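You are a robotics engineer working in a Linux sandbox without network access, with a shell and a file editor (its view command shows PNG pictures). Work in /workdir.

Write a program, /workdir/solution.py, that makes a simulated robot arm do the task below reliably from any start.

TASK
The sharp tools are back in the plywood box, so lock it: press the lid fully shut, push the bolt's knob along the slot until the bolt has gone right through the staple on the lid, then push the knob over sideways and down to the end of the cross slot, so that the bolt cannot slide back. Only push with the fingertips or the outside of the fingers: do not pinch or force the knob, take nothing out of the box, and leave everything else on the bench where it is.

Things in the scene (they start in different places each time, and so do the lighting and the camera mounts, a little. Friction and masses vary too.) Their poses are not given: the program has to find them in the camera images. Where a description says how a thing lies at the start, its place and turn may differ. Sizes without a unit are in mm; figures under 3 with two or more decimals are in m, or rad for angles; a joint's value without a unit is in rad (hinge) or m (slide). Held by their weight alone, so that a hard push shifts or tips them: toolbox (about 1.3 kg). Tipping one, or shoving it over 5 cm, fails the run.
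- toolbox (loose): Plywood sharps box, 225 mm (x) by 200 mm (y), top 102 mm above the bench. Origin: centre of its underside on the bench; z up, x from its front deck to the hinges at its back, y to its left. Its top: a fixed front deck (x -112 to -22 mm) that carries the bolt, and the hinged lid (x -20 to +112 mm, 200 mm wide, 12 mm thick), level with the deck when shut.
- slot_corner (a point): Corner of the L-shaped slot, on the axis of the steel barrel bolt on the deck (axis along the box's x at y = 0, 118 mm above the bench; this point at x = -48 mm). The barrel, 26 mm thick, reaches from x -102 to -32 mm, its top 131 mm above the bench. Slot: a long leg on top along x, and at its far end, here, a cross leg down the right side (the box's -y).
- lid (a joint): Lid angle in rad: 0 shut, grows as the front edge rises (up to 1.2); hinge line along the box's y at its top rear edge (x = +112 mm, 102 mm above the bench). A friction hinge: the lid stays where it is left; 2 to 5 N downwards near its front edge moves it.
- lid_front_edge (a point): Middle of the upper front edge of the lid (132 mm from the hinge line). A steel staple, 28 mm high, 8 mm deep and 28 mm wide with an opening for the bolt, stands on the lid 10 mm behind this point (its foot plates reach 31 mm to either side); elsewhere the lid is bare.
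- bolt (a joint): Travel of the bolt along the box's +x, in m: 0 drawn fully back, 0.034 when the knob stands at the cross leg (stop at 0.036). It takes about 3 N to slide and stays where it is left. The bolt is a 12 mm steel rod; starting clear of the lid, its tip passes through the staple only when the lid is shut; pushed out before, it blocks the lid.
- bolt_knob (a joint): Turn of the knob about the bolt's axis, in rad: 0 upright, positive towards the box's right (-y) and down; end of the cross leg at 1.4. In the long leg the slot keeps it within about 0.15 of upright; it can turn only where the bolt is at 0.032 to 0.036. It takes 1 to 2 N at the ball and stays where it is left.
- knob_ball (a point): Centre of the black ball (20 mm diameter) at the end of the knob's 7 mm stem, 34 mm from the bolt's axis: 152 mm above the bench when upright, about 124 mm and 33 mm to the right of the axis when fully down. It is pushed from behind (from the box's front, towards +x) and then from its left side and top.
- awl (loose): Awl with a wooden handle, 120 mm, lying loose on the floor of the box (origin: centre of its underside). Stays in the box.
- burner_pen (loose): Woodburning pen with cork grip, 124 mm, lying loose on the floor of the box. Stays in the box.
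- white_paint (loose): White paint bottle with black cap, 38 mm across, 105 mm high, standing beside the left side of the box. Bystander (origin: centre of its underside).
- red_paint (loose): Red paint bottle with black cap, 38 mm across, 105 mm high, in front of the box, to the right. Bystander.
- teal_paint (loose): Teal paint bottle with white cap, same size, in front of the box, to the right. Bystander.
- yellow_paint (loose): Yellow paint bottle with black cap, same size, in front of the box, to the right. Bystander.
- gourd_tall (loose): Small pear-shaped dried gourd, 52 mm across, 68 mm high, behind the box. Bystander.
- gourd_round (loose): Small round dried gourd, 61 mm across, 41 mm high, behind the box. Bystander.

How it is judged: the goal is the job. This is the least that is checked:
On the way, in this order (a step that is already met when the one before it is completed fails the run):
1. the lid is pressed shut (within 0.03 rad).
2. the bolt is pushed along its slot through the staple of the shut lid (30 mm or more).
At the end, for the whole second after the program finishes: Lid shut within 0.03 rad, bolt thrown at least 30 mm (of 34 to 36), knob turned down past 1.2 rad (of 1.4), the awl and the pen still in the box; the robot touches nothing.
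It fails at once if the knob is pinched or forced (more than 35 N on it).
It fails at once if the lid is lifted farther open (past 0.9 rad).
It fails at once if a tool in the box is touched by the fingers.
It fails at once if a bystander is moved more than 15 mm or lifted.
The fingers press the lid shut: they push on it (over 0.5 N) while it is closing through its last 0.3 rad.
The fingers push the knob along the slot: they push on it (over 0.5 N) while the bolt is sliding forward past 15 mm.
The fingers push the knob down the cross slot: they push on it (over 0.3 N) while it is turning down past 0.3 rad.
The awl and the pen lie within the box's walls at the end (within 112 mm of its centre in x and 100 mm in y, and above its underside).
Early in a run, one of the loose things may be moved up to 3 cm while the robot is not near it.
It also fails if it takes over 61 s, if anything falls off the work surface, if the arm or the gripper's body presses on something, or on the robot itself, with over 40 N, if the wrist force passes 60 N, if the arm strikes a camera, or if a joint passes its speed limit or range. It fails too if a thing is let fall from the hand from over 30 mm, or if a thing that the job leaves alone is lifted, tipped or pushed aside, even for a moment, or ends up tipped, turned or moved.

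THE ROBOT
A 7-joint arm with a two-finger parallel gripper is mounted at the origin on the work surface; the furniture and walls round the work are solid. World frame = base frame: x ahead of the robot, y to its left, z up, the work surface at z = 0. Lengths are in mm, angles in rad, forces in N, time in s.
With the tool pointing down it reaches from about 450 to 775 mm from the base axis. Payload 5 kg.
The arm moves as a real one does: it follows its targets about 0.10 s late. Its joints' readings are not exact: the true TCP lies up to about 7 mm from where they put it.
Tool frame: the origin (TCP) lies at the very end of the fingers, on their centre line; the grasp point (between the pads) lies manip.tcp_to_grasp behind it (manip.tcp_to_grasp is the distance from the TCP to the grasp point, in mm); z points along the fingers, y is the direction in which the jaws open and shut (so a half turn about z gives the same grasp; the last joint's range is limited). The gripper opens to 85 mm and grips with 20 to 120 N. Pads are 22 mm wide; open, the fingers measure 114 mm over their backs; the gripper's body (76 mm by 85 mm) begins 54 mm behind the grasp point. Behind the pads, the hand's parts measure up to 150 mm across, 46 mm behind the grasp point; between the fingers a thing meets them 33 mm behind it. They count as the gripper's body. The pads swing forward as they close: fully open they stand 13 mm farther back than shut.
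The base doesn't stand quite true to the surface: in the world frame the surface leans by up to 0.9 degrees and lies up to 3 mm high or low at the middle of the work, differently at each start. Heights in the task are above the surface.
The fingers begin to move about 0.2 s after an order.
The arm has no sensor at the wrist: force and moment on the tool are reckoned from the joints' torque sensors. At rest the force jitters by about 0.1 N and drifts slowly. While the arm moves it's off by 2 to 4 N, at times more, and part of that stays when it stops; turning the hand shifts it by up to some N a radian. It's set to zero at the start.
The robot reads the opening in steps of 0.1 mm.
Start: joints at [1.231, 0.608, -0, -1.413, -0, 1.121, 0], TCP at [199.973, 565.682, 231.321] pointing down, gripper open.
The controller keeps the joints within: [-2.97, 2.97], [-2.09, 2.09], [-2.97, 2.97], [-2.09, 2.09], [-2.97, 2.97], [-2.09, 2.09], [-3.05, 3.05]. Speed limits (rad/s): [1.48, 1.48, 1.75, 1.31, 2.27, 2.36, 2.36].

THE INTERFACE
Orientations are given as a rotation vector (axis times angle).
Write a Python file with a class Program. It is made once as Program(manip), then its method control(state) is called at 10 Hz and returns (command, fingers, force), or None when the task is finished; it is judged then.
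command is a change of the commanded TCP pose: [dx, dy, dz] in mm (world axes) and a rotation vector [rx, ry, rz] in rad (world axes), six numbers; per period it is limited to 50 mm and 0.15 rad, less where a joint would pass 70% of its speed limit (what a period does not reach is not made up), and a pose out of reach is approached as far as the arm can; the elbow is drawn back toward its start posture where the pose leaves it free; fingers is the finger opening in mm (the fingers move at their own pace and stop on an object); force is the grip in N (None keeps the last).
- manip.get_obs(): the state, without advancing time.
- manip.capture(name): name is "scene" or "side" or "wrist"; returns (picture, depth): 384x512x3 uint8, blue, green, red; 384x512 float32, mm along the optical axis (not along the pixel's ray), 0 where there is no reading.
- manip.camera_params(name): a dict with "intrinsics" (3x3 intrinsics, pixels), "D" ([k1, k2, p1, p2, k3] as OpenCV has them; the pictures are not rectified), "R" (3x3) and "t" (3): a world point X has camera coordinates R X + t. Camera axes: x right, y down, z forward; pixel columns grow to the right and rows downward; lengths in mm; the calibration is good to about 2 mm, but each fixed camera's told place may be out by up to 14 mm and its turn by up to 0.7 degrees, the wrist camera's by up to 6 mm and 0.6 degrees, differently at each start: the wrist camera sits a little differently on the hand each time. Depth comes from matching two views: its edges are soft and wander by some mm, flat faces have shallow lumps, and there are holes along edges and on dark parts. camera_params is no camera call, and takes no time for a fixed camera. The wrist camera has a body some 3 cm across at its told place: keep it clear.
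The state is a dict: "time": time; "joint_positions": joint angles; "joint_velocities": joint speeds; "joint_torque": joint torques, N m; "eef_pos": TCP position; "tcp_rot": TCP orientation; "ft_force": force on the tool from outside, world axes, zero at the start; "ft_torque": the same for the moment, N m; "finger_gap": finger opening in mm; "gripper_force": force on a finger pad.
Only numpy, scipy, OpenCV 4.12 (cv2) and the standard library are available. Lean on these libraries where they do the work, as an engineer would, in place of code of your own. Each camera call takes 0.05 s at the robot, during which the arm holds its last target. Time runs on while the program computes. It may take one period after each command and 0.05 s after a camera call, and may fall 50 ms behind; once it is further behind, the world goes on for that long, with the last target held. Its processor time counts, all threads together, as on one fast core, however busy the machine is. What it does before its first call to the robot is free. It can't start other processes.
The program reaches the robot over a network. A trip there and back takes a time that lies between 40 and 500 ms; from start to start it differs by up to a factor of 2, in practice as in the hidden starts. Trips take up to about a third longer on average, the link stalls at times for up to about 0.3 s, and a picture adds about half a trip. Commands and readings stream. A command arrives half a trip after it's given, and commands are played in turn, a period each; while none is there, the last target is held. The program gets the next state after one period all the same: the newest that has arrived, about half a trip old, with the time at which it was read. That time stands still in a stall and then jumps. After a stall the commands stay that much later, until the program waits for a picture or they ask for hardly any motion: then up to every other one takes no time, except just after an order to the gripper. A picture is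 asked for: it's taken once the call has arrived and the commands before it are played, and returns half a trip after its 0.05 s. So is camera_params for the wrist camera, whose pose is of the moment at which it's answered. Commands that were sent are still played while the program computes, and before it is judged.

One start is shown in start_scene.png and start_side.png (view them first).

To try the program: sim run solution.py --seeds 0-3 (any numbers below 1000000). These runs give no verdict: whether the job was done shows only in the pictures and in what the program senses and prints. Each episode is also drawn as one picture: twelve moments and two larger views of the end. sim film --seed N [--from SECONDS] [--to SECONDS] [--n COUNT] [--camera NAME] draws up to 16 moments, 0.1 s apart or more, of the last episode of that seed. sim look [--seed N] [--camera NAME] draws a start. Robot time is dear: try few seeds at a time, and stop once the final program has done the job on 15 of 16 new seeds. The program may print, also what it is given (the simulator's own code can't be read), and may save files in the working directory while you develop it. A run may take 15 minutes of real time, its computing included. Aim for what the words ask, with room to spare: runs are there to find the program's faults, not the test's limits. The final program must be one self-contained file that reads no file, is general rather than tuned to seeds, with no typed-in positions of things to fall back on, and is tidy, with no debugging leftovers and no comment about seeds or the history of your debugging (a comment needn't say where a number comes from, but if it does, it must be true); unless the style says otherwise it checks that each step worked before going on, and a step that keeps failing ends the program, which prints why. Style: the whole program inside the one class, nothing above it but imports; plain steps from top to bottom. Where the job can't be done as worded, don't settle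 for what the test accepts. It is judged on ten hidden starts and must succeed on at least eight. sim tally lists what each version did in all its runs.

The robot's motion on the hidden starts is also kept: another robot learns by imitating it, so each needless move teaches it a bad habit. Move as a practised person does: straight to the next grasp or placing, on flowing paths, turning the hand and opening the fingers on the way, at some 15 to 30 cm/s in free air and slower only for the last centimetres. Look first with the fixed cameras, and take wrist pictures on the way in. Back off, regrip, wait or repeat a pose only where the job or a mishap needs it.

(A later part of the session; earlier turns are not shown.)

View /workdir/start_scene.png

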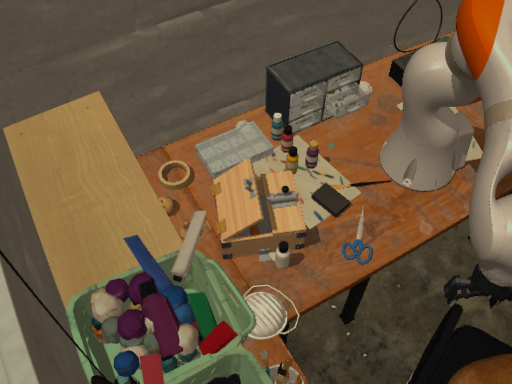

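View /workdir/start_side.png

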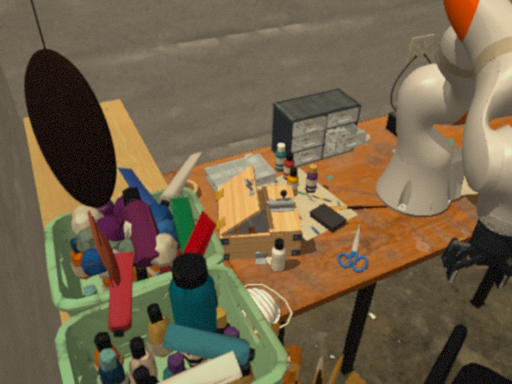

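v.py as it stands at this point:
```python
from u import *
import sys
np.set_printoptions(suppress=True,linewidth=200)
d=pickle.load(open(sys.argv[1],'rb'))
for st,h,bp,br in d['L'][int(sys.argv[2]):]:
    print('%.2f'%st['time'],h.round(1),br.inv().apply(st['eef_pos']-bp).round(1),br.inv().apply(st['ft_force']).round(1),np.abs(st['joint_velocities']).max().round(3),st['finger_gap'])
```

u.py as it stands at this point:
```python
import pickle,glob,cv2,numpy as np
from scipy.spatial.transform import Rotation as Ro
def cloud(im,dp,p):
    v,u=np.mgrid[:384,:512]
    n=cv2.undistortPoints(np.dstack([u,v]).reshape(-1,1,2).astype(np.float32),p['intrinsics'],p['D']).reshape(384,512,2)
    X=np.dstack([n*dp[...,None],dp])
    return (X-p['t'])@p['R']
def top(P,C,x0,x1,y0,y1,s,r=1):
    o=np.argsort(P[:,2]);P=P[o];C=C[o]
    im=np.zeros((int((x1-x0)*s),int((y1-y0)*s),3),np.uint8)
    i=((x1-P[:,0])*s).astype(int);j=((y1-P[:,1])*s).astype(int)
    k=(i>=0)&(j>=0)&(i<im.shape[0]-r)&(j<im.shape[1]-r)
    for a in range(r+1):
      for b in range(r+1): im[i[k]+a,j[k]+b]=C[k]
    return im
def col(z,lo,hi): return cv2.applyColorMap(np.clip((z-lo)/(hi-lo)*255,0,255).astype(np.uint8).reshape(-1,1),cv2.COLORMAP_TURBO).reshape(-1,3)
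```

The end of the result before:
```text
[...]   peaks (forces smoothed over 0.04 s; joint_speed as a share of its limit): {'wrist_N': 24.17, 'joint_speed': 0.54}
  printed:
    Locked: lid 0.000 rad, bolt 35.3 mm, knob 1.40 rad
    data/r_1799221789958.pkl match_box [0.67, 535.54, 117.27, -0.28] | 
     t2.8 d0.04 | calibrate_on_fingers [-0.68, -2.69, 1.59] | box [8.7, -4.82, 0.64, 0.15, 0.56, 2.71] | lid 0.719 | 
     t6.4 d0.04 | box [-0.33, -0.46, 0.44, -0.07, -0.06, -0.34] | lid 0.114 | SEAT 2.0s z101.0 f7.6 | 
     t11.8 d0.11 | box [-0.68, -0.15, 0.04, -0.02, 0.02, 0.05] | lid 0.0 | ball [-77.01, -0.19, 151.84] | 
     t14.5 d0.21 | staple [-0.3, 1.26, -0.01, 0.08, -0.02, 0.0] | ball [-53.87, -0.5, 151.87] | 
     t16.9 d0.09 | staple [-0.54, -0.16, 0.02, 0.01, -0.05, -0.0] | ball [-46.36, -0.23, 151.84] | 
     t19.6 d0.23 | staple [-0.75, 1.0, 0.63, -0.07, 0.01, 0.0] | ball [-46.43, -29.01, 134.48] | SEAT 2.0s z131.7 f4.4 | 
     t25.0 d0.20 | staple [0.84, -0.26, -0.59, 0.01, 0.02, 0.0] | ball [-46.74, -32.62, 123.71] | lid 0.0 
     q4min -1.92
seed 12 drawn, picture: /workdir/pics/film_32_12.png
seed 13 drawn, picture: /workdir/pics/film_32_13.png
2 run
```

```bash
cd /workdir; python3 v.py data/r_1799221789958.pkl 60 | awk '$1>7.8 && $1<10.8 || $1>22 && $1<24.5'
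```

```text
7.88 [ 13.  55. 104.] [ 14.3  55.  129.8] [1.8 3.6 0.3] 0.241 0.0
7.97 [ 13.  55. 103.] [ 14.1  54.9 119.3] [2.1 3.9 0.6] 0.185 0.0
8.07 [ 13.  55. 103.] [ 13.5  55.  110.9] [1.6 3.1 2.1] 0.114 0.0
8.18 [ 13.  55. 103.] [ 13.1  54.9 106.5] [1.9 2.7 2.8] 0.063 0.0
8.28 [ 13.  55. 103.] [ 13.   55.  104.1] [2.2 3.5 2.7] 0.03 0.0
8.37 [ 13.   55.  102.6] [ 13.   55.  103.2] [2.8 3.8 2.4] 0.016 0.0
8.47 [ 13.   55.  102.5] [ 13.  55. 103.] [2.9 3.8 2.8] 0.017 0.0
8.57 [ 13.   55.  102.5] [ 13.  55. 103.] [2.9 3.8 2.9] 0.015 0.0
8.67 [ 13.   55.  102.4] [ 13.   55.  102.9] [3.  3.6 2.8] 0.014 -0.0
8.78 [ 13.   55.  102.1] [ 13.   55.  102.7] [3.  3.3 2.9] 0.013 -0.0
8.88 [ 13.  55. 102.] [ 13.   55.  102.5] [2.7 3.6 3. ] 0.014 -0.0
8.97 [ 13.   55.  101.9] [ 13.   55.  102.5] [2.9 3.5 3. ] 0.013 -0.0
9.07 [ 13.   55.  101.8] [ 13.   55.  102.3] [2.8 3.7 3. ] 0.012 -0.0
9.18 [ 13.   55.  101.6] [ 13.   55.  102.1] [2.6 3.5 2.9] 0.012 -0.0
9.28 [ 13.   55.  101.4] [ 13.  55. 102.] [2.6 3.4 2.7] 0.012 -0.0
9.38 [ 13.   55.  101.3] [ 13.   55.  101.9] [2.8 3.4 2.5] 0.011 -0.0
9.47 [ 13.   55.  101.2] [ 13.   55.  101.7] [2.4 3.3 2.6] 0.01 -0.0
9.57 [ 13.  55. 101.] [ 13.   55.  101.6] [2.6 3.3 2.6] 0.01 -0.0
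9.68 [ 13.   55.  100.9] [ 13.   55.  101.4] [2.7 3.3 2.8] 0.01 -0.0
9.78 [ 13.   55.  100.8] [ 13.   55.  101.3] [2.8 3.2 2.8] 0.01 -0.0
9.88 [ 13.   55.  100.6] [ 13.   55.  101.2] [2.9 3.4 3. ] 0.01 -0.0
9.97 [ 13.   55.  100.5] [ 13.   55.  101.1] [1.9 3.1 7. ] 0.008 -0.0
10.07 [ 12.2  55.  105.7] [ 13.  55. 101.] [1.  2.7 9.7] 0.009 0.0
10.17 [ 10.1  55.  118.2] [ 13.  55. 101.] [ 0.2  2.3 12.9] 0.008 0.0
10.28 [  6.8  55.  133.1] [ 13.   55.  100.9] [-0.8  1.7 16. ] 0.008 0.0
10.38 [  2.7  55.  145.7] [ 12.7  55.  102. ] [3.6 3.4 1. ] 0.059 0.0
10.47 [ -7.8  52.4 157.3] [ 11.6  54.9 108.4] [ 3.5  3.1 -0. ] 0.182 0.0
10.57 [-25.1  46.7 169.1] [  9.4  54.9 120.7] [4.5 2.9 0.5] 0.255 0.0
10.68 [-43.7  39.8 177.7] [  6.2  55.  134.7] [4.7 2.3 0.2] 0.255 0.0
10.77 [-58.3  33.4 180. ] [  1.1  54.5 146.2] [ 5.1  4.8 -1.4] 0.323 0.0
22.01 [-46.4 -29.3 133.8] [-46.6 -27.  138.2] [3.6 4.1 2.4] 0.056 -0.0
22.09 [-46.4 -29.3 133.8] [-46.6 -28.3 136.6] [3.8 4.1 2.4] 0.044 -0.0
22.20 [-46.4 -29.3 133.8] [-46.7 -29.1 134.9] [4.8 3.2 2.8] 0.027 0.0
22.31 [-46.4 -29.3 133.5] [-46.6 -29.4 134. ] [4.4 3.4 3.3] 0.007 0.0
22.41 [-46.4 -29.3 133.4] [-46.6 -29.4 133.9] [4.6 3.3 3.5] 0.002 0.0
22.51 [-46.4 -29.3 133.3] [-46.6 -29.4 133.9] [4.5 3.2 3.9] 0.004 0.0
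22.61 [-46.4 -29.3 133.1] [-46.6 -29.4 133.6] [4.3 3.4 3.4] 0.004 0.0
22.71 [-46.4 -29.3 132.9] [-46.6 -29.4 133.5] [4.5 3.4 3.1] 0.003 0.0
22.80 [-46.4 -29.3 132.8] [-46.6 -29.4 133.3] [4.6 3.6 3.2] 0.004 0.0
22.91 [-46.4 -29.3 132.6] [-46.6 -29.4 133.1] [4.7 3.6 3.3] 0.005 0.0
23.01 [-46.4 -29.3 132.4] [-46.6 -29.4 133. ] [4.6 3.6 3.3] 0.003 0.0
23.07 [-46.4 -29.3 132.4] [-46.6 -29.4 132.9] [4.7 3.7 3.1] 0.003 0.0
23.07 [-46.4 -29.3 132.4] [-46.6 -29.4 132.9] [4.7 3.7 3.1] 0.003 0.0
23.31 [-46.4 -29.3 132. ] [-46.6 -29.4 132.5] [4.4 3.8 2.9] 0.002 0.0
23.41 [-46.4 -29.3 131.9] [-46.6 -29.4 132.5] [4.5 3.9 2.8] 0.002 0.0
23.51 [-46.4 -29.3 131.7] [-46.6 -29.4 132.3] [4.3 4.  3.2] 0.007 0.0
23.61 [-46.4 -29.3 131.5] [-46.6 -29.4 132.1] [4.3 3.5 3.5] 0.003 0.0
23.71 [-46.4 -29.3 131.4] [-46.6 -29.4 131.9] [4.3 3.  4.6] 0.005 0.0
23.71 [-46.4 -29.3 131.4] [-46.6 -29.4 131.9] [4.3 3.  4.6] 0.005 0.0
23.91 [-46.4 -29.3 134.8] [-46.6 -29.4 131.7] [3.6 2.4 7.4] 0.002 0.0
24.00 [-46.4 -29.3 142.8] [-46.6 -29.4 131.6] [3.4 2.1 7.9] 0.002 0.0
24.11 [-46.4 -29.3 152. ] [-46.6 -29.5 131.7] [3.5 2.4 5.7] 0.021 0.0
24.21 [-49.2 -28.8 161.7] [-46.7 -29.4 134.2] [ 3.9  4.2 -0.7] 0.105 0.0
24.32 [-57.8 -27.  174.3] [-46.7 -29.4 141.5] [3.9 3.2 0.7] 0.181 0.0
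24.41 [-67.1 -25.2 185.3] [-46.8 -29.3 149.6] [3.7 2.8 0.7] 0.196 0.0
```

```bash
cd /workdir; cat > v4.py <<'E'
from u import *
d=pickle.load(open('data/r_1799221789958.pkl','rb'))
L=d['L'];F=np.array([l[0]['ft_force'] for l in L])
from scipy.ndimage import median_filter
D=F-median_filter(F,(21,1));n=np.linalg.norm(D,axis=1)
for i in np.flatnonzero(n>6): st,h,bp,br=L[i];print(round(st['time'],2),br.inv().apply(st['eef_pos']-bp).round(1),br.inv().apply(D[i]).round(1))
E
python3 v4.py; python3 v.py data/r_1799221789958.pkl 60 | awk '$1>19.5 && $1<22'
```

```text
10.07 [ 13.  55. 101.] [-1.8 -0.6  7. ]
10.17 [ 13.  55. 101.] [-2.5 -1.  10.3]
10.28 [ 13.   55.  100.9] [-3.5 -1.6 13.4]
18.04 [-46.2  -5.4 158.5] [-2.5 -2.6 15.9]
18.06 [-46.1  -6.2 158.2] [-2.9 -2.2 18.4]
18.24 [-46.  -14.8 155.1] [-2.7 -9.1 19.4]
18.33 [-46.  -17.1 154.1] [-2.2 -6.6 18.1]
18.44 [-46.1 -21.2 151.8] [-1.5 -6.5 12.4]
18.53 [-46.1 -24.6 149.6] [-0.4 -6.7  8.9]
18.64 [-46.1 -27.7 147. ] [ 1.3 -5.6  7.7]
18.74 [-46.2 -28.9 145. ] [ 0.9 -4.9  4.4]
19.71 [-61.7  -5.7 187.6] [-70.6 -25.4 189.4] [4.  5.1 1.1] 0.001 0.0
19.82 [-54.5  10.7 185.6] [-69.4 -22.8 189.2] [2.8 3.4 2. ] 0.122 0.0
19.91 [-48.6  24.1 182.9] [-65.7 -14.7 188.5] [2.7 2.  2.1] 0.3 0.0
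20.01 [-46.4  29.  179.7] [-59.4  -0.5 187. ] [3.  3.2 0.7] 0.396 0.0
20.11 [-46.4  29.  169.9] [-52.9  14.5 184.8] [4.6 3.1 0.9] 0.357 0.0
20.21 [-46.4  29.  157.9] [-48.5  24.9 181.9] [3.8 2.6 0.7] 0.162 0.0
20.31 [-46.4  28.1 153.5] [-46.7  28.6 176.2] [4.  4.4 1.4] 0.168 0.0
20.40 [-46.4  23.2 151.3] [-46.6  29.  167.6] [4.6 3.8 2.3] 0.228 0.0
20.50 [-46.4  17.5 150.5] [-46.7  28.7 158.2] [4.5 3.4 0.3] 0.142 0.0
20.61 [-46.4  12.6 150.8] [-46.8  26.5 153.3] [3.6 4.1 0.4] 0.088 0.0
20.69 [-46.4   7.7 151.4] [-46.7  22.6 151.5] [4.1 2.8 0.6] 0.091 0.0
20.81 [-46.4   2.9 151.7] [-46.7  16.4 150.8] [ 4.6  2.3 -0.4] 0.087 0.0
20.91 [-46.4  -1.9 150.7] [-46.7  11.4 151.1] [4.  2.7 0.4] 0.087 0.0
21.01 [-46.4  -6.5 148.8] [-46.6   6.6 151.5] [ 3.7  2.8 -0. ] 0.086 0.0
21.11 [-46.4 -11.1 146.9] [-46.6   1.8 151.4] [3.7 3.2 0.9] 0.085 0.0
21.21 [-46.4 -15.8 145. ] [-46.6  -2.9 150.2] [3.1 3.9 0.5] 0.084 0.0
21.31 [-46.4 -20.2 142.9] [-46.6  -7.6 148.4] [3.8 4.  1.7] 0.083 0.0
21.41 [-46.4 -24.  140.6] [-46.6 -12.2 146.5] [3.  4.5 2.4] 0.085 0.0
21.51 [-46.4 -27.4 138. ] [-46.6 -16.8 144.6] [4.  4.4 2.1] 0.083 0.0
21.51 [-46.4 -28.6 136.1] [-46.6 -16.8 144.6] [4.  4.4 2.1] 0.083 0.0
21.51 [-46.4 -29.1 134.5] [-46.6 -16.8 144.6] [4.  4.4 2.1] 0.083 0.0
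21.79 [-46.4 -29.3 133.8] [-46.6 -24.  140.7] [3.2 4.1 2.1] 0.003 -0.0
21.89 [-46.4 -29.3 133.8] [-46.6 -24.3 140.4] [3.5 4.9 3. ] 0.034 -0.0
```

```bash
cd /workdir; cat > v4.py <<'E'
from u import *
for f in sorted(glob.glob('data/r_17992216*')):
    L=pickle.load(open(f,'rb'))['L']
    F=np.array([l[3].inv().apply(l[0]['ft_force']) for l in L]);X=np.array([l[3].inv().apply(l[0]['eef_pos']-l[2]) for l in L])
    i=np.flatnonzero((abs(X[:,0]+46)<2)&(X[:,1]>26)&(X[:,2]<153))[-1];j=i+np.flatnonzero(X[i:,1]<-27)[0]
    D=F[i:j]-F[i];print(np.linalg.norm(D,axis=1).max().round(1),D[:,1].round(1))
E
python3 v4.py; cat solution.py; awk 'length>115' solution.py
```

```text
2.3 [ 0.   0.9 -0.  -0.8 -1.5 -0.3 -0.2 -1.4 -0.8 -0.8  0.  -0.5 -1.8]
3.9 [0.  0.3 0.4 2.1 1.7 1.8 2.3 1.9 1.3 2.1 2.  2.6 1.8]
2.9 [ 0.  -0.6  0.2  0.9  0.5  0.7  0.3  0.7  1.2  1.2  1.3 -0.1 -0.6]
3.9 [ 0.  -1.4 -1.2 -0.7 -1.7 -2.4 -2.5 -2.6 -3.2 -1.9 -2.7 -3.5 -2.7]
2.4 [ 0.   0.9  0.4  1.9  1.1  0.4  1.2  1.7  1.5  0.5 -0.6 -0.6 -0.5]
2.7 [ 0.  -0.  -0.2  0.9  0.7  0.  -0.8  0.8  0.8  0.8  1.9  1.9  1.1 -0.3
 -0.9]
2.2 [ 0.  -1.1 -0.5  0.5  0.8 -0.1  0.3  0.8  0.4  0.4  0.1  1.   0.5]
2.5 [ 0.  -0.1 -0.4  0.3 -0.3  0.  -0.8 -0.7 -2.1 -1.6 -0.8 -0.8 -0.2 -1. ]
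import cv2
import numpy as np
from scipy.interpolate import CubicHermiteSpline, PchipInterpolator
from scipy.optimize import least_squares
from scipy.spatial.transform import Rotation
from scipy.special import expit


class Program:
    """Shuts the toolbox's lid, throws its bolt and turns the knob down, all with shut fingers.

    Lengths are in mm. Paths are written in the box's frame. The hand points down, its camera
    towards the hinges: the side of the pads pushes along x, a fingertip's outer edge along -y.
    """

    PERIOD = 0.1
    TRIES = 3

    # The box.
    TOP = 102.0
    HALF_LENGTH, HALF_WIDTH = 112.5, 100.0
    DECK_END = -22.0
    HINGE_X = 112.0
    STAPLE_X, STAPLE_TOP = -10.0, 130.0
    AXIS_Z = 118.0
    KNOB_HOME_X, BOLT_STOP = -82.0, 36.0
    STEM, BALL = 34.0, 10.0
    KNOB_STOP = 1.4

    # The shut fingertips, from the TCP.
    PAD_SIDE = 11.0
    PAD_BACK = 7.5
    LEDGE = 57.8
    HAND_DOWN = Rotation.from_euler("x", np.pi)

    # Where the fingertips work.
    PRESS_RADIUS, PRESS_Y = 110.0, 55.0
    PUSH_Z = 143.0
    BESIDE_Y = 29.0

    class Failure(Exception):
        """A step that cannot be completed."""

    def __init__(self, manip):
        self.manip = manip
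        self.steps = self.lock_box()

    def control(self, state):
        self.state = state
        try:
            return next(self.steps, None)
        except self.Failure as why:
            print(f"Stopped: {why}")
            return None

    # ------------------------------------------------------------------ the job

    def lock_box(self):
        self.take_pose()
        self.read_wrist_camera()
        self.find_box()

        # Come in over the deck, shutting the fingers on the way, and measure the box from there.
        yield from self.move([((-45, self.PRESS_Y, 245), 240)])
        yield from self.look()
        self.calibrate_on_fingers()
        self.measure_box()

        # 1. Press the lid shut, and check it on the way to the back of the knob.
        lid = self.measure_lid()
        for _ in range(self.TRIES):
            yield from self.press_lid(lid)
            yield from self.look()
            self.measure_box()
            lid = self.measure_lid()
            if lid < 0.02:
                break
        else:
            raise self.Failure(f"the lid stays {lid:.2f} rad open")

        # 2. Push the bolt home, and check it from the knob's left side.
        ball = self.measure_ball()
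        for _ in range(self.TRIES):
            yield from self.push_bolt(ball)
            yield from self.look()
            self.measure_staple()
            ball = self.measure_ball()
            bolt = ball[0] - self.KNOB_HOME_X
            if bolt > 33:
                break
        else:
            raise self.Failure(f"the bolt goes no farther than {bolt:.0f} mm")

        # 3. Push the knob over and down, and check it from above.
        for _ in range(self.TRIES):
            yield from self.turn_knob(ball)
            yield from self.look()
            self.measure_staple()
            ball = self.measure_ball()
            turn = self.knob_turn(ball)
            if turn > 1.3:
                break
        else:
            raise self.Failure(f"the knob turns no farther than {turn:.2f} rad")

        lid, bolt = self.measure_lid(), ball[0] - self.KNOB_HOME_X
        result = f"lid {lid:.3f} rad, bolt {bolt:.1f} mm, knob {turn:.2f} rad"
        if lid > 0.025 or bolt < 31:
            raise self.Failure(f"the box has come unlocked: {result}")
        print(f"Locked: {result}")

    def press_lid(self, lid):
        """Follow the lid's arc down beside the staple, then cross over to behind the knob."""
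        def on_lid(angle):
            return (self.HINGE_X - self.PRESS_RADIUS * np.cos(angle) + self.PAD_SIDE, self.PRESS_Y,
                    self.TOP + self.PRESS_RADIUS * np.sin(angle))

        x, y, z = on_lid(lid)
        path = [((x, y, max(z + 30, 175)), 180), (on_lid(lid + 0.04), 120)]
        path += [(on_lid(angle), 90) for angle in np.arange(lid - 0.1, 0.12, -0.15)]
        path += [(on_lid(0.05), 70), (np.add(on_lid(0), (0, 0, 1.0)), 30)]
        yield from self.move(path)
        yield from self.seat(lead=0.55, force=6)
        x, y, _ = on_lid(0)
        yield from self.move([((x - 10, y, 145), 160), ((-55, 35, 180), 200),
                              ((self.behind(self.KNOB_HOME_X), 0, 180), 160)])

    def push_bolt(self, ball):
        """Drop behind the ball, push it to the stop, then swing round to its left side."""
        x, y, z = ball[0], ball[1], self.PUSH_Z
        stop = self.KNOB_HOME_X + self.BOLT_STOP
        end = stop - self.BALL - self.PAD_SIDE
        path = []
        if self.here()[0] > self.behind(x) + 10:  # another try: go back round the ball first
            path.append(((self.behind(x), self.BESIDE_Y, z + 6), 100))
        path += [((self.behind(x), y, z + 6), 110), ((x - self.BALL - self.PAD_SIDE - 1, y, z), 50),
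                 ((end - 3, y, z), 50), ((end + 0.3, y, z), 18)]
        yield from self.move(path)
        yield from self.hold(1)
        yield from self.move([((end - 5, y + 3, z + 1), 40), ((end - 2, y + 21, z + 5), 90),
                              ((stop, self.BESIDE_Y, self.AXIS_Z + self.STEM - 2), 90)])

    def turn_knob(self, ball):
        """Roll the ball over with the fingertip's edge, seat it from on top, and lift away."""
        def on_ball(turn):
            cos, sin = np.cos(turn), np.sin(turn)
            return (ball[0], self.BALL * cos - self.STEM * sin + self.PAD_BACK,
                    self.AXIS_Z + self.STEM * cos + self.BALL * sin)

        path = []
        if self.here()[1] < self.BESIDE_Y - 10:  # another try: come down on the left side first
            path += [((ball[0], self.BESIDE_Y, 180), 150), ((ball[0], self.BESIDE_Y, 155), 100)]
        path += [(np.subtract(on_ball(turn), (0, 0, 1.5)), 50) for turn in (0.0, 0.4, 0.8)]
        x, y, z = np.subtract(on_ball(self.KNOB_STOP), (0, 5, -0.2))
        path += [(np.subtract(on_ball(1.1), (0, 3, 0)), 50), ((x, y + 1, z + 3), 40), ((x, y, z), 20)]
        yield from self.move(path)
        yield from self.seat(lead=0.55, force=3.5)
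        yield from self.move([((x, y, z + 20), 100), ((x - 25, y + 5, 190), 160)])

    def behind(self, ball_x):
        return ball_x - self.BALL - self.PAD_SIDE - 7

    def knob_turn(self, ball):
        return np.arctan2(-ball[1], ball[2] - self.AXIS_Z)

    # ------------------------------------------------------------------ motion

    def take_pose(self):
        """Take the resting arm's reading as the commanded pose."""
        state = self.manip.get_obs()
        self.pos = np.array(state["eef_pos"], float)
        self.rot = Rotation.from_rotvec(state["tcp_rot"])

    def here(self):
        return self.box_rot.inv().apply(self.pos - self.box_pos)

    def command(self, pos, rot):
        """The order that takes the commanded pose to a new one, fingers shut."""
        change = np.r_[pos - self.pos, (rot * self.rot.inv()).as_rotvec()]
        self.pos, self.rot = pos, rot
        return change, 0.0, 20.0

    def hold(self, periods):
        for _ in range(periods):
            yield self.command(self.pos, self.rot)

    def move(self, path):
        """Flow through (point, speed) pairs from rest to rest, squaring the hand to the box."""
        points = np.array([self.here()] + [point for point, _ in path], float)
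        spans = np.linalg.norm(np.diff(points, axis=0), axis=1) / [speed for _, speed in path]
        spans[[0, -1]] += 0.08
        times = np.r_[0, np.cumsum(np.maximum(spans, 0.02))]
        slopes = PchipInterpolator(times, points).derivative()(times)
        slopes[[0, -1]] = 0
        share = np.linspace(0, 1, int(np.ceil(times[-1] / self.PERIOD)) + 1)
        targets = self.box_rot.apply(CubicHermiteSpline(times, points, slopes)(share * times[-1]))
        square = self.lean(self.pos) * self.box_rot * self.HAND_DOWN
        turn = (self.rot.inv() * square).as_rotvec()
        upright = self.lean(self.pos).inv() * self.rot
        for target, done in zip(targets[1:] + self.box_pos, share[1:] ** 2 * (3 - 2 * share[1:])):
            yield self.command(target, self.lean(target) * upright * Rotation.from_rotvec(turn * done))

    @staticmethod
    def lean(pos):
        """Near the base the hand leans outwards, which keeps the elbow off its limit."""
        reach = np.hypot(pos[0], pos[1])
        angle = np.clip((440 - reach) / 300, 0, 0.2)
        return Rotation.from_rotvec(np.array([-pos[1], pos[0], 0]) * angle / reach)

    def seat(self, lead, force):
        """Ease down until the force rises. The arm is stiff (some 30 N/mm) and its readings come
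        late, so the target is never more than `lead` below the last reading: that caps the force."""
        start = self.state["ft_force"][2]
        for _ in range(30):
            if self.state["ft_force"][2] - start > force:
                return
            drop = max(self.pos[2] - (self.state["eef_pos"][2] - lead), 0)
            yield self.command(self.pos - (0, 0, drop), self.rot)

    # ------------------------------------------------------------------ the fixed cameras

    @staticmethod
    def pixel_rays(params, stride=1):
        """Every pixel's ray in the camera's frame, scaled to unit depth."""
        rows, cols = np.mgrid[0:384:stride, 0:512:stride]
        pixels = np.dstack([cols, rows]).reshape(-1, 1, 2).astype(np.float32)
        flat = cv2.undistortPoints(pixels, params["intrinsics"], np.asarray(params["D"])).reshape(-1, 2)
        return np.c_[flat, np.ones(len(flat))]

    @staticmethod
    def fit_plane(points, height, bands):
        """Plane z = a x + b y + c through the points near a height, in ever narrower bands."""
        rows = np.c_[points[:, :2], np.ones(len(points))]
        plane = np.array([0.0, 0.0, height])
        for band in bands:
            near = np.abs(rows @ plane - points[:, 2]) < band
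            plane = np.linalg.lstsq(rows[near], points[near, 2], rcond=None)[0]
        return plane

    def find_box(self):
        """Rough pose of the box, from the first fixed camera that sees it well."""
        for name in ("scene", "side"):
            params = self.manip.camera_params(name)
            depth = self.manip.capture(name)[1][::2, ::2].ravel()
            points = ((self.pixel_rays(params, 2) * depth[:, None] - params["t"]) @ params["R"])[depth > 0]
            reach = np.hypot(points[:, 0], points[:, 1])
            points = points[(reach > 250) & (reach < 900) & (points[:, 2] < 260)]
            bench = points[np.abs(points[:, 2]) < 45]
            plane = self.fit_plane(bench, np.median(bench[:, 2]), (15, 10, 6, 5))
            points[:, 2] -= points[:, :2] @ plane[:2] + plane[2]
            score, x, y, yaw = self.match_box(points)
            if score > 0.45:
                self.box_pos = np.array([x, y, 0.0])
                self.box_rot = Rotation.from_euler("z", yaw)
                return
        raise self.Failure("neither fixed camera shows the box")

    def match_box(self, points):
        """Slide a template (flat deck, raised lid, clear rim) over the bench's height map."""
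        cell = 10.0
        corner = points[:, :2].min(axis=0)
        index = ((points[:, :2] - corner) / cell).astype(int)
        height = np.full(index.max(axis=0) + 1, -np.inf)
        np.maximum.at(height, tuple(index.T), points[:, 2])
        seen = np.isfinite(height)
        maps = [np.where(np.abs(height - self.TOP) < 13, 1.0, -0.5 * seen),
                np.where((height > self.TOP + 3) & (height < 230), 1.0, -1.0 * seen),
                -1.0 * (height > 80)]
        u, v = np.mgrid[-18:19, -18:19] * cell
        best = (-np.inf,)
        for yaw in np.radians(np.arange(-80, 81, 8)):
            x, y = u * np.cos(yaw) + v * np.sin(yaw), np.abs(v * np.cos(yaw) - u * np.sin(yaw))
            top = (np.abs(x) < self.HALF_LENGTH) & (y < self.HALF_WIDTH)
            rim = (np.abs(x) < self.HALF_LENGTH + 25) & (y < self.HALF_WIDTH + 25) & ~top
            masks = [top & (x < self.DECK_END), top & (x > 10), rim]
            score = sum(cv2.filter2D(np.float32(a), -1, np.float32(mask), borderType=cv2.BORDER_CONSTANT)
                        for a, mask in zip(maps, masks)) / (masks[0].sum() + masks[1].sum())
            peak = np.array(np.unravel_index(score.argmax(), score.shape))
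            best = max(best, (score.max(), *(corner + (peak + 0.5) * cell), yaw))
        return best

    # ------------------------------------------------------------------ the wrist camera

    def read_wrist_camera(self):
        """The wrist camera's place and rays in the tool's frame."""
        params = self.manip.camera_params("wrist")
        self.eye = self.rot.inv().apply(-params["R"].T @ params["t"] - self.pos)
        self.rays = self.pixel_rays(params) @ params["R"] @ self.rot.as_matrix()

    def look(self):
        """Take a wrist picture at rest; keep its points as offsets from the camera."""
        for _ in range(2 * self.TRIES):
            yield from self.hold(2)
            depth = self.manip.capture("wrist")[1].ravel()
            expected = self.pos
            self.take_pose()
            if np.linalg.norm(self.pos - expected) < 0.5:
                self.sight = (self.rays * depth[:, None])[depth > 0]
                return
        raise self.Failure("the arm does not come to rest")

    def calibrate_on_fingers(self):
        """Shift the camera's told place so that the pads are seen where they really are."""
        points = self.sight + self.eye
        x, y, z = points.T
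        pads = points[(z > -30) & (z < -12) & (np.abs(y) < 20) & (x > -5) & (x < 25)]
        if len(pads) < 300:
            raise self.Failure("the wrist camera does not show the shut fingers")
        face = pads[np.abs(pads[:, 0] - np.percentile(pads[:, 0], 80)) < 1.5]
        side, middle = np.median(face[:, 0]), np.percentile(face[:, 1], [5, 95]).mean()

        # The flat ledges of the finger links face the camera, and so give the height.
        beside = np.abs(y - middle)
        ledges = z[(np.abs(x - side + self.PAD_SIDE) < 4.5) & (beside > 22) & (beside < 28)
                   & (np.abs(z + self.LEDGE) < 12)]
        if len(ledges) < 50:
            raise self.Failure("the wrist camera does not show the finger links")
        self.eye = self.eye - (side - self.PAD_SIDE, middle, np.median(ledges) + self.LEDGE)

    def view(self):
        """The last picture's points, less the hand's own, and the camera, in the box's frame."""
        points = self.sight + self.eye
        x, y, z = points.T
        hand = (np.abs(x) < 28) & (z < -32) | (np.abs(x) < 13) & (np.abs(y) < 16) & (z < 2)
        turn = (self.box_rot.inv() * self.rot).as_matrix()
        return points[~hand] @ turn.T + self.here(), turn @ self.eye + self.here()

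    def shift_box(self, offset, rotvec=(0, 0, 0)):
        self.box_pos = self.box_pos + self.box_rot.apply(offset)
        self.box_rot = self.box_rot * Rotation.from_rotvec(rotvec)

    def level_box(self):
        """Refine the box's height and tilt on the plane of its deck."""
        points, _ = self.view()
        x, y, z = points.T
        deck = points[(x > -150) & (x < -25) & (np.abs(y) < 130) & (np.abs(z - self.TOP) < 20)][::3]
        if len(deck) < 500:
            raise self.Failure("the wrist camera does not show the deck")
        counts, edges = np.histogram(deck[:, 2], 10)
        a, b, c = self.fit_plane(deck, edges[counts.argmax():][:2].mean(), (5, 3, 2, 1.5))
        self.shift_box((a * self.TOP, b * self.TOP, c - self.TOP), (b, -a, 0))

    def measure_box(self):
        """Refine the box's whole pose on the plane and the outline of its deck."""
        self.level_box()

        # Rays that stop at the deck's level cross it inside the outline; those that pass, outside.
        points, eye = self.view()
        points = points[points[:, 2] < self.TOP + 3][::2]
        cross = (eye + (points - eye) * ((self.TOP - eye[2]) / (points[:, 2:] - eye[2])))[:, :2]
        passed = points[:, 2] < self.TOP - 4

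        def in_box(pose, flat):
            cos, sin = np.cos(pose[2]), np.sin(pose[2])
            return (flat - pose[:2]) @ np.array([[cos, -sin], [sin, cos]])

        def outside(flat):
            return np.maximum(-self.HALF_LENGTH - flat[:, 0], np.abs(flat[:, 1]) - self.HALF_WIDTH)

        pose = np.zeros(3)
        for blur in (12, 4, 1):
            flat = in_box(pose, cross)
            near = np.flatnonzero((np.abs(outside(flat)) < 5 * blur) & (flat[:, 0] < self.DECK_END - 3 * blur))
            near = near[::len(near) // 2500 + 1]
            fit = least_squares(lambda p: expit(outside(in_box(p, cross[near])) / blur) - passed[near],
                                pose, x_scale=(1, 1, 0.01), max_nfev=15)
            pose = fit.x
        if np.mean(np.abs(fit.fun) > 0.5) > 0.2:
            raise self.Failure("the deck's outline does not fit the wrist picture")
        self.shift_box((pose[0], pose[1], 0), (0, 0, pose[2]))

    def measure_staple(self):
        """Follow any slip of the box on the staple's top, as the hand hides the deck's edge."""
        self.level_box()
        points, _ = self.view()
        x, y, z = points.T
        top = points[(np.abs(x - self.STAPLE_X) < 14) & (np.abs(y) < 25) & (np.abs(z - self.STAPLE_TOP) < 3)]
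        if len(top) < 100:
            raise self.Failure("the wrist camera does not show the staple")
        middle = np.percentile(top[:, :2], [10, 90], axis=0).mean(axis=0)
        self.shift_box((middle[0] - self.STAPLE_X, middle[1], 0))

    def measure_lid(self):
        """The lid's angle, from its bare top on either side of the staple."""
        points, _ = self.view()
        back, side, up = self.HINGE_X - points[:, 0], np.abs(points[:, 1]), points[:, 2] - self.TOP
        radius = np.hypot(back, up)
        top = (side > 36) & (side < 85) & (radius > 50) & (radius < 128) & (up > -4) & (back > 0)
        if top.sum() < 200:
            raise self.Failure("the wrist camera does not show the lid")
        return np.median(np.arctan2(up[top], back[top]))

    def measure_ball(self):
        """Centre of the knob's ball: a sphere fitted to what stands off the barrel."""
        points, eye = self.view()
        x, y, z = points.T
        radius = np.hypot(y, z - self.AXIS_Z)
        cap = points[(x > -100) & (x < -30) & (y < 18) & (z > self.AXIS_Z) & (radius > 25) & (radius < 48)]
        if len(cap) < 100:
            raise self.Failure("the wrist camera does not show the knob")
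        guess = np.median(cap, axis=0)
        guess += 0.7 * self.BALL * (guess - eye) / np.linalg.norm(guess - eye)
        return least_squares(lambda centre: np.linalg.norm(cap - centre, axis=1) - self.BALL,
                             guess, loss="cauchy", f_scale=0.5).x
```

```bash
cd /workdir; python3 - <<'E'
s=open('solution.py').read()
def rep(a,b,c=None):
    global s
    i=s.index(a); j=s.index(c,i) if c else i+len(a)
    s=s[:i]+b+s[j:]
rep("        yield from self.move([((-45,",'''        # If the box has been moved meanwhile, lid or deck may be out of view: follow and look again.
        for _ in range(self.TRIES):
            yield from self.move([(self.VIEWPOINT, 240)])
            yield from self.look()
            self.calibrate_on_fingers()
            self.measure_box()
            if abs(self.here()[0] - self.VIEWPOINT[0]) < 22:
                break
        else:
            raise self.Failure("the box is not where the cameras put it")

''',"        # 1. Press")
rep("    PRESS_RADIUS, PRESS_Y =","    VIEWPOINT = (-45.0, 55.0, 245.0)\n    PRESS_RADIUS, PRESS_Y =")
rep("# Where the fingertips work.","# Where the fingertips go, in the box's frame.")
rep("# The shut fingertips, from the TCP.","# The shut fingers, from the TCP: the pads' side (x) and back (y), the links' ledges (-z).")
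open('solution.py','w').write(s)
E
cat > sab.txt <<'E'

_Q=Program
class Program(_Q):
    def find_box(s):
        super().find_box(); s.shift_box(OFF)
E
for o in "40,-15,0:1" "-32,15,0:0"; do (cat solution.py wrap.txt sab.txt; echo "OFF=(${o%:*})") > ex.py; sim run ex.py --seeds ${o#*:}; done
```

```text
seed 1: ran (15.87 s, 0.31 s of it while the program computed)
  peaks (forces smoothed over 0.04 s; joint_speed as a share of its limit): {'wrist_N': 15.97, 'joint_speed': 0.38}
  printed:
    Locked: lid -0.001 rad, bolt 35.8 mm, knob 1.40 rad
    data/r_1799221865781.pkl match_box [0.66, 534.08, 93.52, 0.42] | 
     t2.9 d0.01 | calibrate_on_fingers [1.52, 3.97, -0.25] | box [-40.18, 18.15, 0.15, 0.79, 0.75, 1.39] | 
     t3.6 d0.05 | calibrate_on_fingers [0.04, 0.17, -0.02] | box [-1.03, -0.01, -0.13, -0.03, 0.11, 0.39] | lid 0.526 | SEAT 1.2s z101.3 f10.5 | 
     t8.2 d0.05 | box [-0.59, -0.91, 0.54, -0.06, 0.02, 0.06] | lid 0.001 | ball [-79.29, -0.09, 151.86] | 
     t11.1 d0.03 | staple [-0.53, 0.26, -0.03, 0.07, -0.12, 0.0] | ball [-46.3, -0.12, 152.0] | SEAT 0.8s z132.9 f4.1 | 
     t14.5 d0.05 | staple [-0.15, -0.34, 0.42, -0.05, -0.03, 0.0] | ball [-46.19, -33.05, 123.67] | lid -0.001 
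     q4min -1.97
seed 1 drawn, picture: /workdir/pics/film_33_1.png
1 run
seed 0: ran (15.32 s, 0.27 s of it while the program computed)
  peaks (forces smoothed over 0.04 s; joint_speed as a share of its limit): {'wrist_N': 14.82, 'joint_speed': 0.41}
  printed:
    Locked: lid -0.001 rad, bolt 35.5 mm, knob 1.40 rad
    data/r_1799221904963.pkl match_box [0.63, 536.06, 95.55, -0.42] | 
     t2.7 d0.02 | calibrate_on_fingers [2.44, -1.75, 0.51] | box [44.52, -1.55, 1.97, 1.16, 0.72, -3.16] | 
     t3.4 d0.02 | calibrate_on_fingers [0.03, 0.02, -0.01] | box [1.46, 0.38, 0.54, 0.06, -0.02, -0.43] | lid 0.685 | SEAT 1.0s z101.8 f11.0 | 
     t8.0 d0.04 | box [-0.97, -1.52, 0.67, -0.08, -0.05, 0.01] | lid -0.0 | ball [-74.23, 0.33, 151.85] | 
     t10.7 d0.04 | staple [-0.47, 0.56, 0.19, 0.07, -0.0, -0.0] | ball [-46.24, -0.63, 151.97] | SEAT 0.6s z133.2 f4.2 | 
     t13.9 d0.06 | staple [-0.15, -0.43, 0.5, -0.04, -0.04, -0.0] | ball [-46.54, -32.7, 123.6] | lid -0.001 
     q4min -1.86
seed 0 drawn, picture: /workdir/pics/film_34_0.png
1 run
```

```bash
cd /workdir; sim run solution.py --seeds 100-115 | grep -v "printed:" ; sim tally solution.py
```

```text
seed 100: ran (15.02 s, 0.07 s of it while the program computed)
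  peaks (forces smoothed over 0.04 s; joint_speed as a share of its limit): {'wrist_N': 14.66, 'joint_speed': 0.4}
    Locked: lid -0.000 rad, bolt 35.9 mm, knob 1.41 rad
seed 101: ran (14.66 s, 0.23 s of it while the program computed)
  peaks (forces smoothed over 0.04 s; joint_speed as a share of its limit): {'wrist_N': 12.51, 'joint_speed': 0.43}
    Locked: lid -0.001 rad, bolt 35.4 mm, knob 1.40 rad
seed 102: ran (15.97 s, 0.14 s of it while the program computed)
  peaks (forces smoothed over 0.04 s; joint_speed as a share of its limit): {'wrist_N': 11.63, 'joint_speed': 0.46}
    Locked: lid -0.000 rad, bolt 35.9 mm, knob 1.40 rad
seed 103: ran (16.68 s, 0.31 s of it while the program computed)
  peaks (forces smoothed over 0.04 s; joint_speed as a share of its limit): {'wrist_N': 19.73, 'joint_speed': 0.37}
    Locked: lid -0.001 rad, bolt 35.7 mm, knob 1.41 rad
seed 104: ran (15.2 s, 0.24 s of it while the program computed)
  peaks (forces smoothed over 0.04 s; joint_speed as a share of its limit): {'wrist_N': 12.18, 'joint_speed': 0.46}
    Locked: lid -0.000 rad, bolt 35.8 mm, knob 1.40 rad
seed 105: ran (15.81 s, 0.2 s of it while the program computed)
  peaks (forces smoothed over 0.04 s; joint_speed as a share of its limit): {'wrist_N': 14.23, 'joint_speed': 0.42}
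    Locked: lid -0.000 rad, bolt 36.1 mm, knob 1.41 rad
seed 106: ran (17.59 s, 0.19 s of it while the program computed)
  peaks (forces smoothed over 0.04 s; joint_speed as a share of its limit): {'wrist_N': 17.32, 'joint_speed': 0.43}
    Locked: lid -0.001 rad, bolt 36.0 mm, knob 1.41 rad
seed 107: ran (15.42 s, 0.22 s of it while the program computed)
  peaks (forces smoothed over 0.04 s; joint_speed as a share of its limit): {'wrist_N': 14.02, 'joint_speed': 0.38}
    Locked: lid -0.001 rad, bolt 35.7 mm, knob 1.40 rad
seed 108: ran (16.33 s, 0.22 s of it while the program computed)
  peaks (forces smoothed over 0.04 s; joint_speed as a share of its limit): {'wrist_N': 12.48, 'joint_speed': 0.47}
    Locked: lid -0.001 rad, bolt 35.9 mm, knob 1.40 rad
seed 109: ran (16.57 s, 0.2 s of it while the program computed)
  peaks (forces smoothed over 0.04 s; joint_speed as a share of its limit): {'wrist_N': 16.39, 'joint_speed': 0.44}
    Locked: lid -0.001 rad, bolt 36.0 mm, knob 1.41 rad
seed 110: ran (14.44 s, 0.28 s of it while the program computed)
  peaks (forces smoothed over 0.04 s; joint_speed as a share of its limit): {'wrist_N': 11.38, 'joint_speed': 0.46}
    Locked: lid -0.001 rad, bolt 35.7 mm, knob 1.40 rad
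seed 111: ran (15.42 s, 0.18 s of it while the program computed)
  peaks (forces smoothed over 0.04 s; joint_speed as a share of its limit): {'wrist_N': 17.29, 'joint_speed': 0.39}
    Locked: lid -0.001 rad, bolt 35.9 mm, knob 1.41 rad
seed 112: ran (15.29 s, 0.07 s of it while the program computed)
  peaks (forces smoothed over 0.04 s; joint_speed as a share of its limit): {'wrist_N': 13.26, 'joint_speed': 0.42}
    Locked: lid -0.001 rad, bolt 35.5 mm, knob 1.40 rad
seed 113: ran (17.01 s, 0.15 s of it while the program computed)
  peaks (forces smoothed over 0.04 s; joint_speed as a share of its limit): {'wrist_N': 13.1, 'joint_speed': 0.44}
    Locked: lid 0.000 rad, bolt 36.0 mm, knob 1.40 rad
seed 114: ran (15.38 s, 0.41 s of it while the program computed)
  peaks (forces smoothed over 0.04 s; joint_speed as a share of its limit): {'wrist_N': 14.93, 'joint_speed': 0.38}
    Locked: lid -0.001 rad, bolt 35.7 mm, knob 1.40 rad
seed 115: ran (15.79 s, 0.21 s of it while the program computed)
  peaks (forces smoothed over 0.04 s; joint_speed as a share of its limit): {'wrist_N': 12.75, 'joint_speed': 0.37}
    Locked: lid -0.000 rad, bolt 36.1 mm, knob 1.41 rad
seed 100 drawn, picture: /workdir/pics/film_50_100.png
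seed 101 drawn, picture: /workdir/pics/film_50_101.png
seed 102 drawn, picture: /workdir/pics/film_50_102.png
seed 103 drawn, picture: /workdir/pics/film_50_103.png
seed 104 drawn, picture: /workdir/pics/film_50_104.png
seed 105 drawn, picture: /workdir/pics/film_50_105.png
seed 106 drawn, picture: /workdir/pics/film_50_106.png
seed 107 drawn, picture: /workdir/pics/film_50_107.png
seed 108 drawn, picture: /workdir/pics/film_50_108.png
seed 109 drawn, picture: /workdir/pics/film_50_109.png
seed 110 drawn, picture: /workdir/pics/film_50_110.png
seed 111 drawn, picture: /workdir/pics/film_50_111.png
seed 112 drawn, picture: /workdir/pics/film_50_112.png
seed 113 drawn, picture: /workdir/pics/film_50_113.png
seed 114 drawn, picture: /workdir/pics/film_50_114.png
seed 115 drawn, picture: /workdir/pics/film_50_115.png
16 run
version 1, cap.py: 6 runs, on seeds 0-5; peak wrist force 0 N, highest fall 0 mm, largest shift of a thing to be left alone 0 mm
version 2, ex.py: 4 runs, on seeds 0-3; peak wrist force 4 N, highest fall 0 mm, largest shift of a thing to be left alone 0 mm
version 3, ex.py: 4 runs, on seeds 0-3; peak wrist force 5 N, highest fall 0 mm, largest shift of a thing to be left alone 0 mm
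version 4, ex.py: 4 runs, on seeds 0-3; peak wrist force 40 N, highest fall 0 mm, largest shift of a thing to be left alone 0 mm
version 5, dev.py: 4 runs, on seeds 0-3; peak wrist force 13 N, highest fall 0 mm, largest shift of a thing to be left alone 0 mm
version 6, dev.py: 8 runs, on seeds 4-11; peak wrist force 16 N, highest fall 0 mm, largest shift of a thing to be left alone 0 mm
version 7, ex.py: 2 runs, on seeds 12-13; peak wrist force 24 N, highest fall 0 mm, largest shift of a thing to be left alone 0 mm
version 8, ex.py: 1 runs, on seeds 1; peak wrist force 16 N, highest fall 0 mm, largest shift of a thing to be left alone 0 mm
version 9, ex.py: 1 runs, on seeds 0; peak wrist force 15 N, highest fall 0 mm, largest shift of a thing to be left alone 0 mm
version 10, solution.py as it stands: 16 runs, on seeds 100-115; peak wrist force 20 N, highest fall 0 mm, largest shift of a thing to be left alone 0 mm
```

```bash
cd /workdir; python3 -c "
import cv2,numpy as np
T=[cv2.resize(cv2.imread('pics/film_50_%d.png'%s)[675:1125,:600],(400,300),interpolation=cv2.INTER_AREA) for s in range(100,116)]
cv2.imwrite('o.png',np.vstack([np.hstack(T[i:i+4]) for i in range(0,16,4)]))"
```

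View /workdir/o.png

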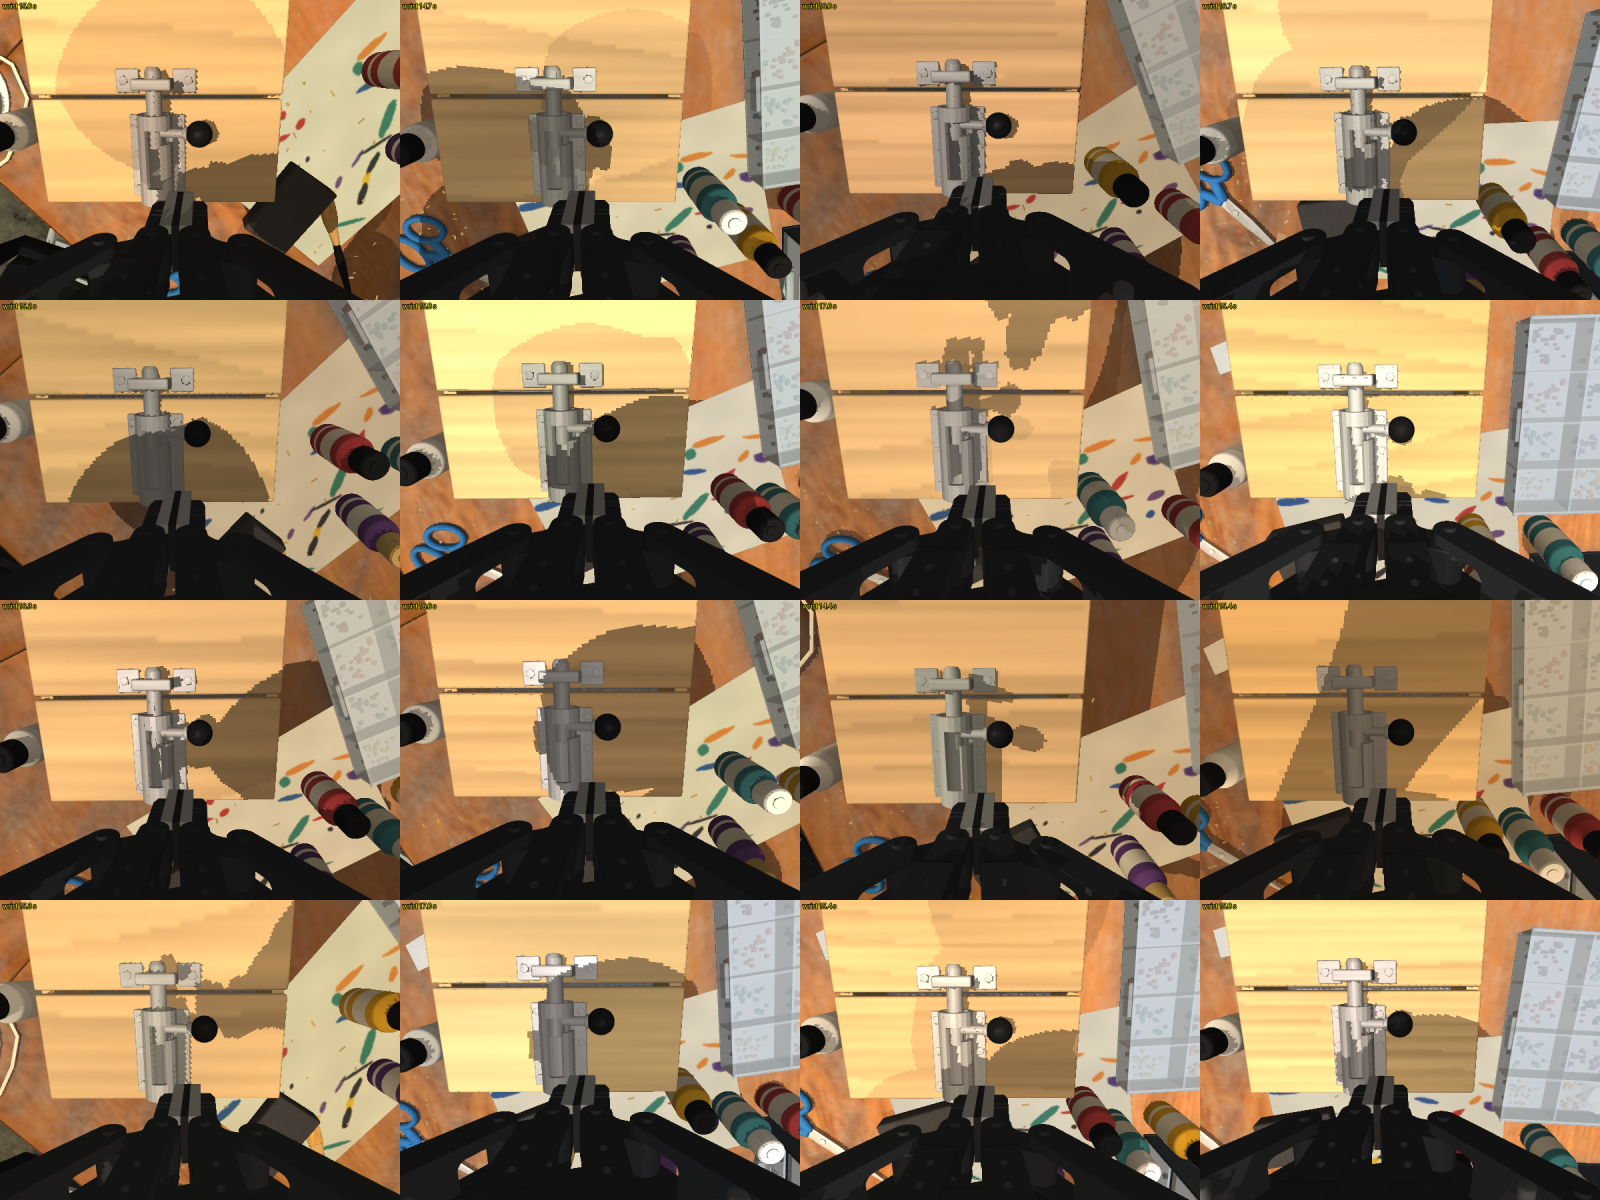

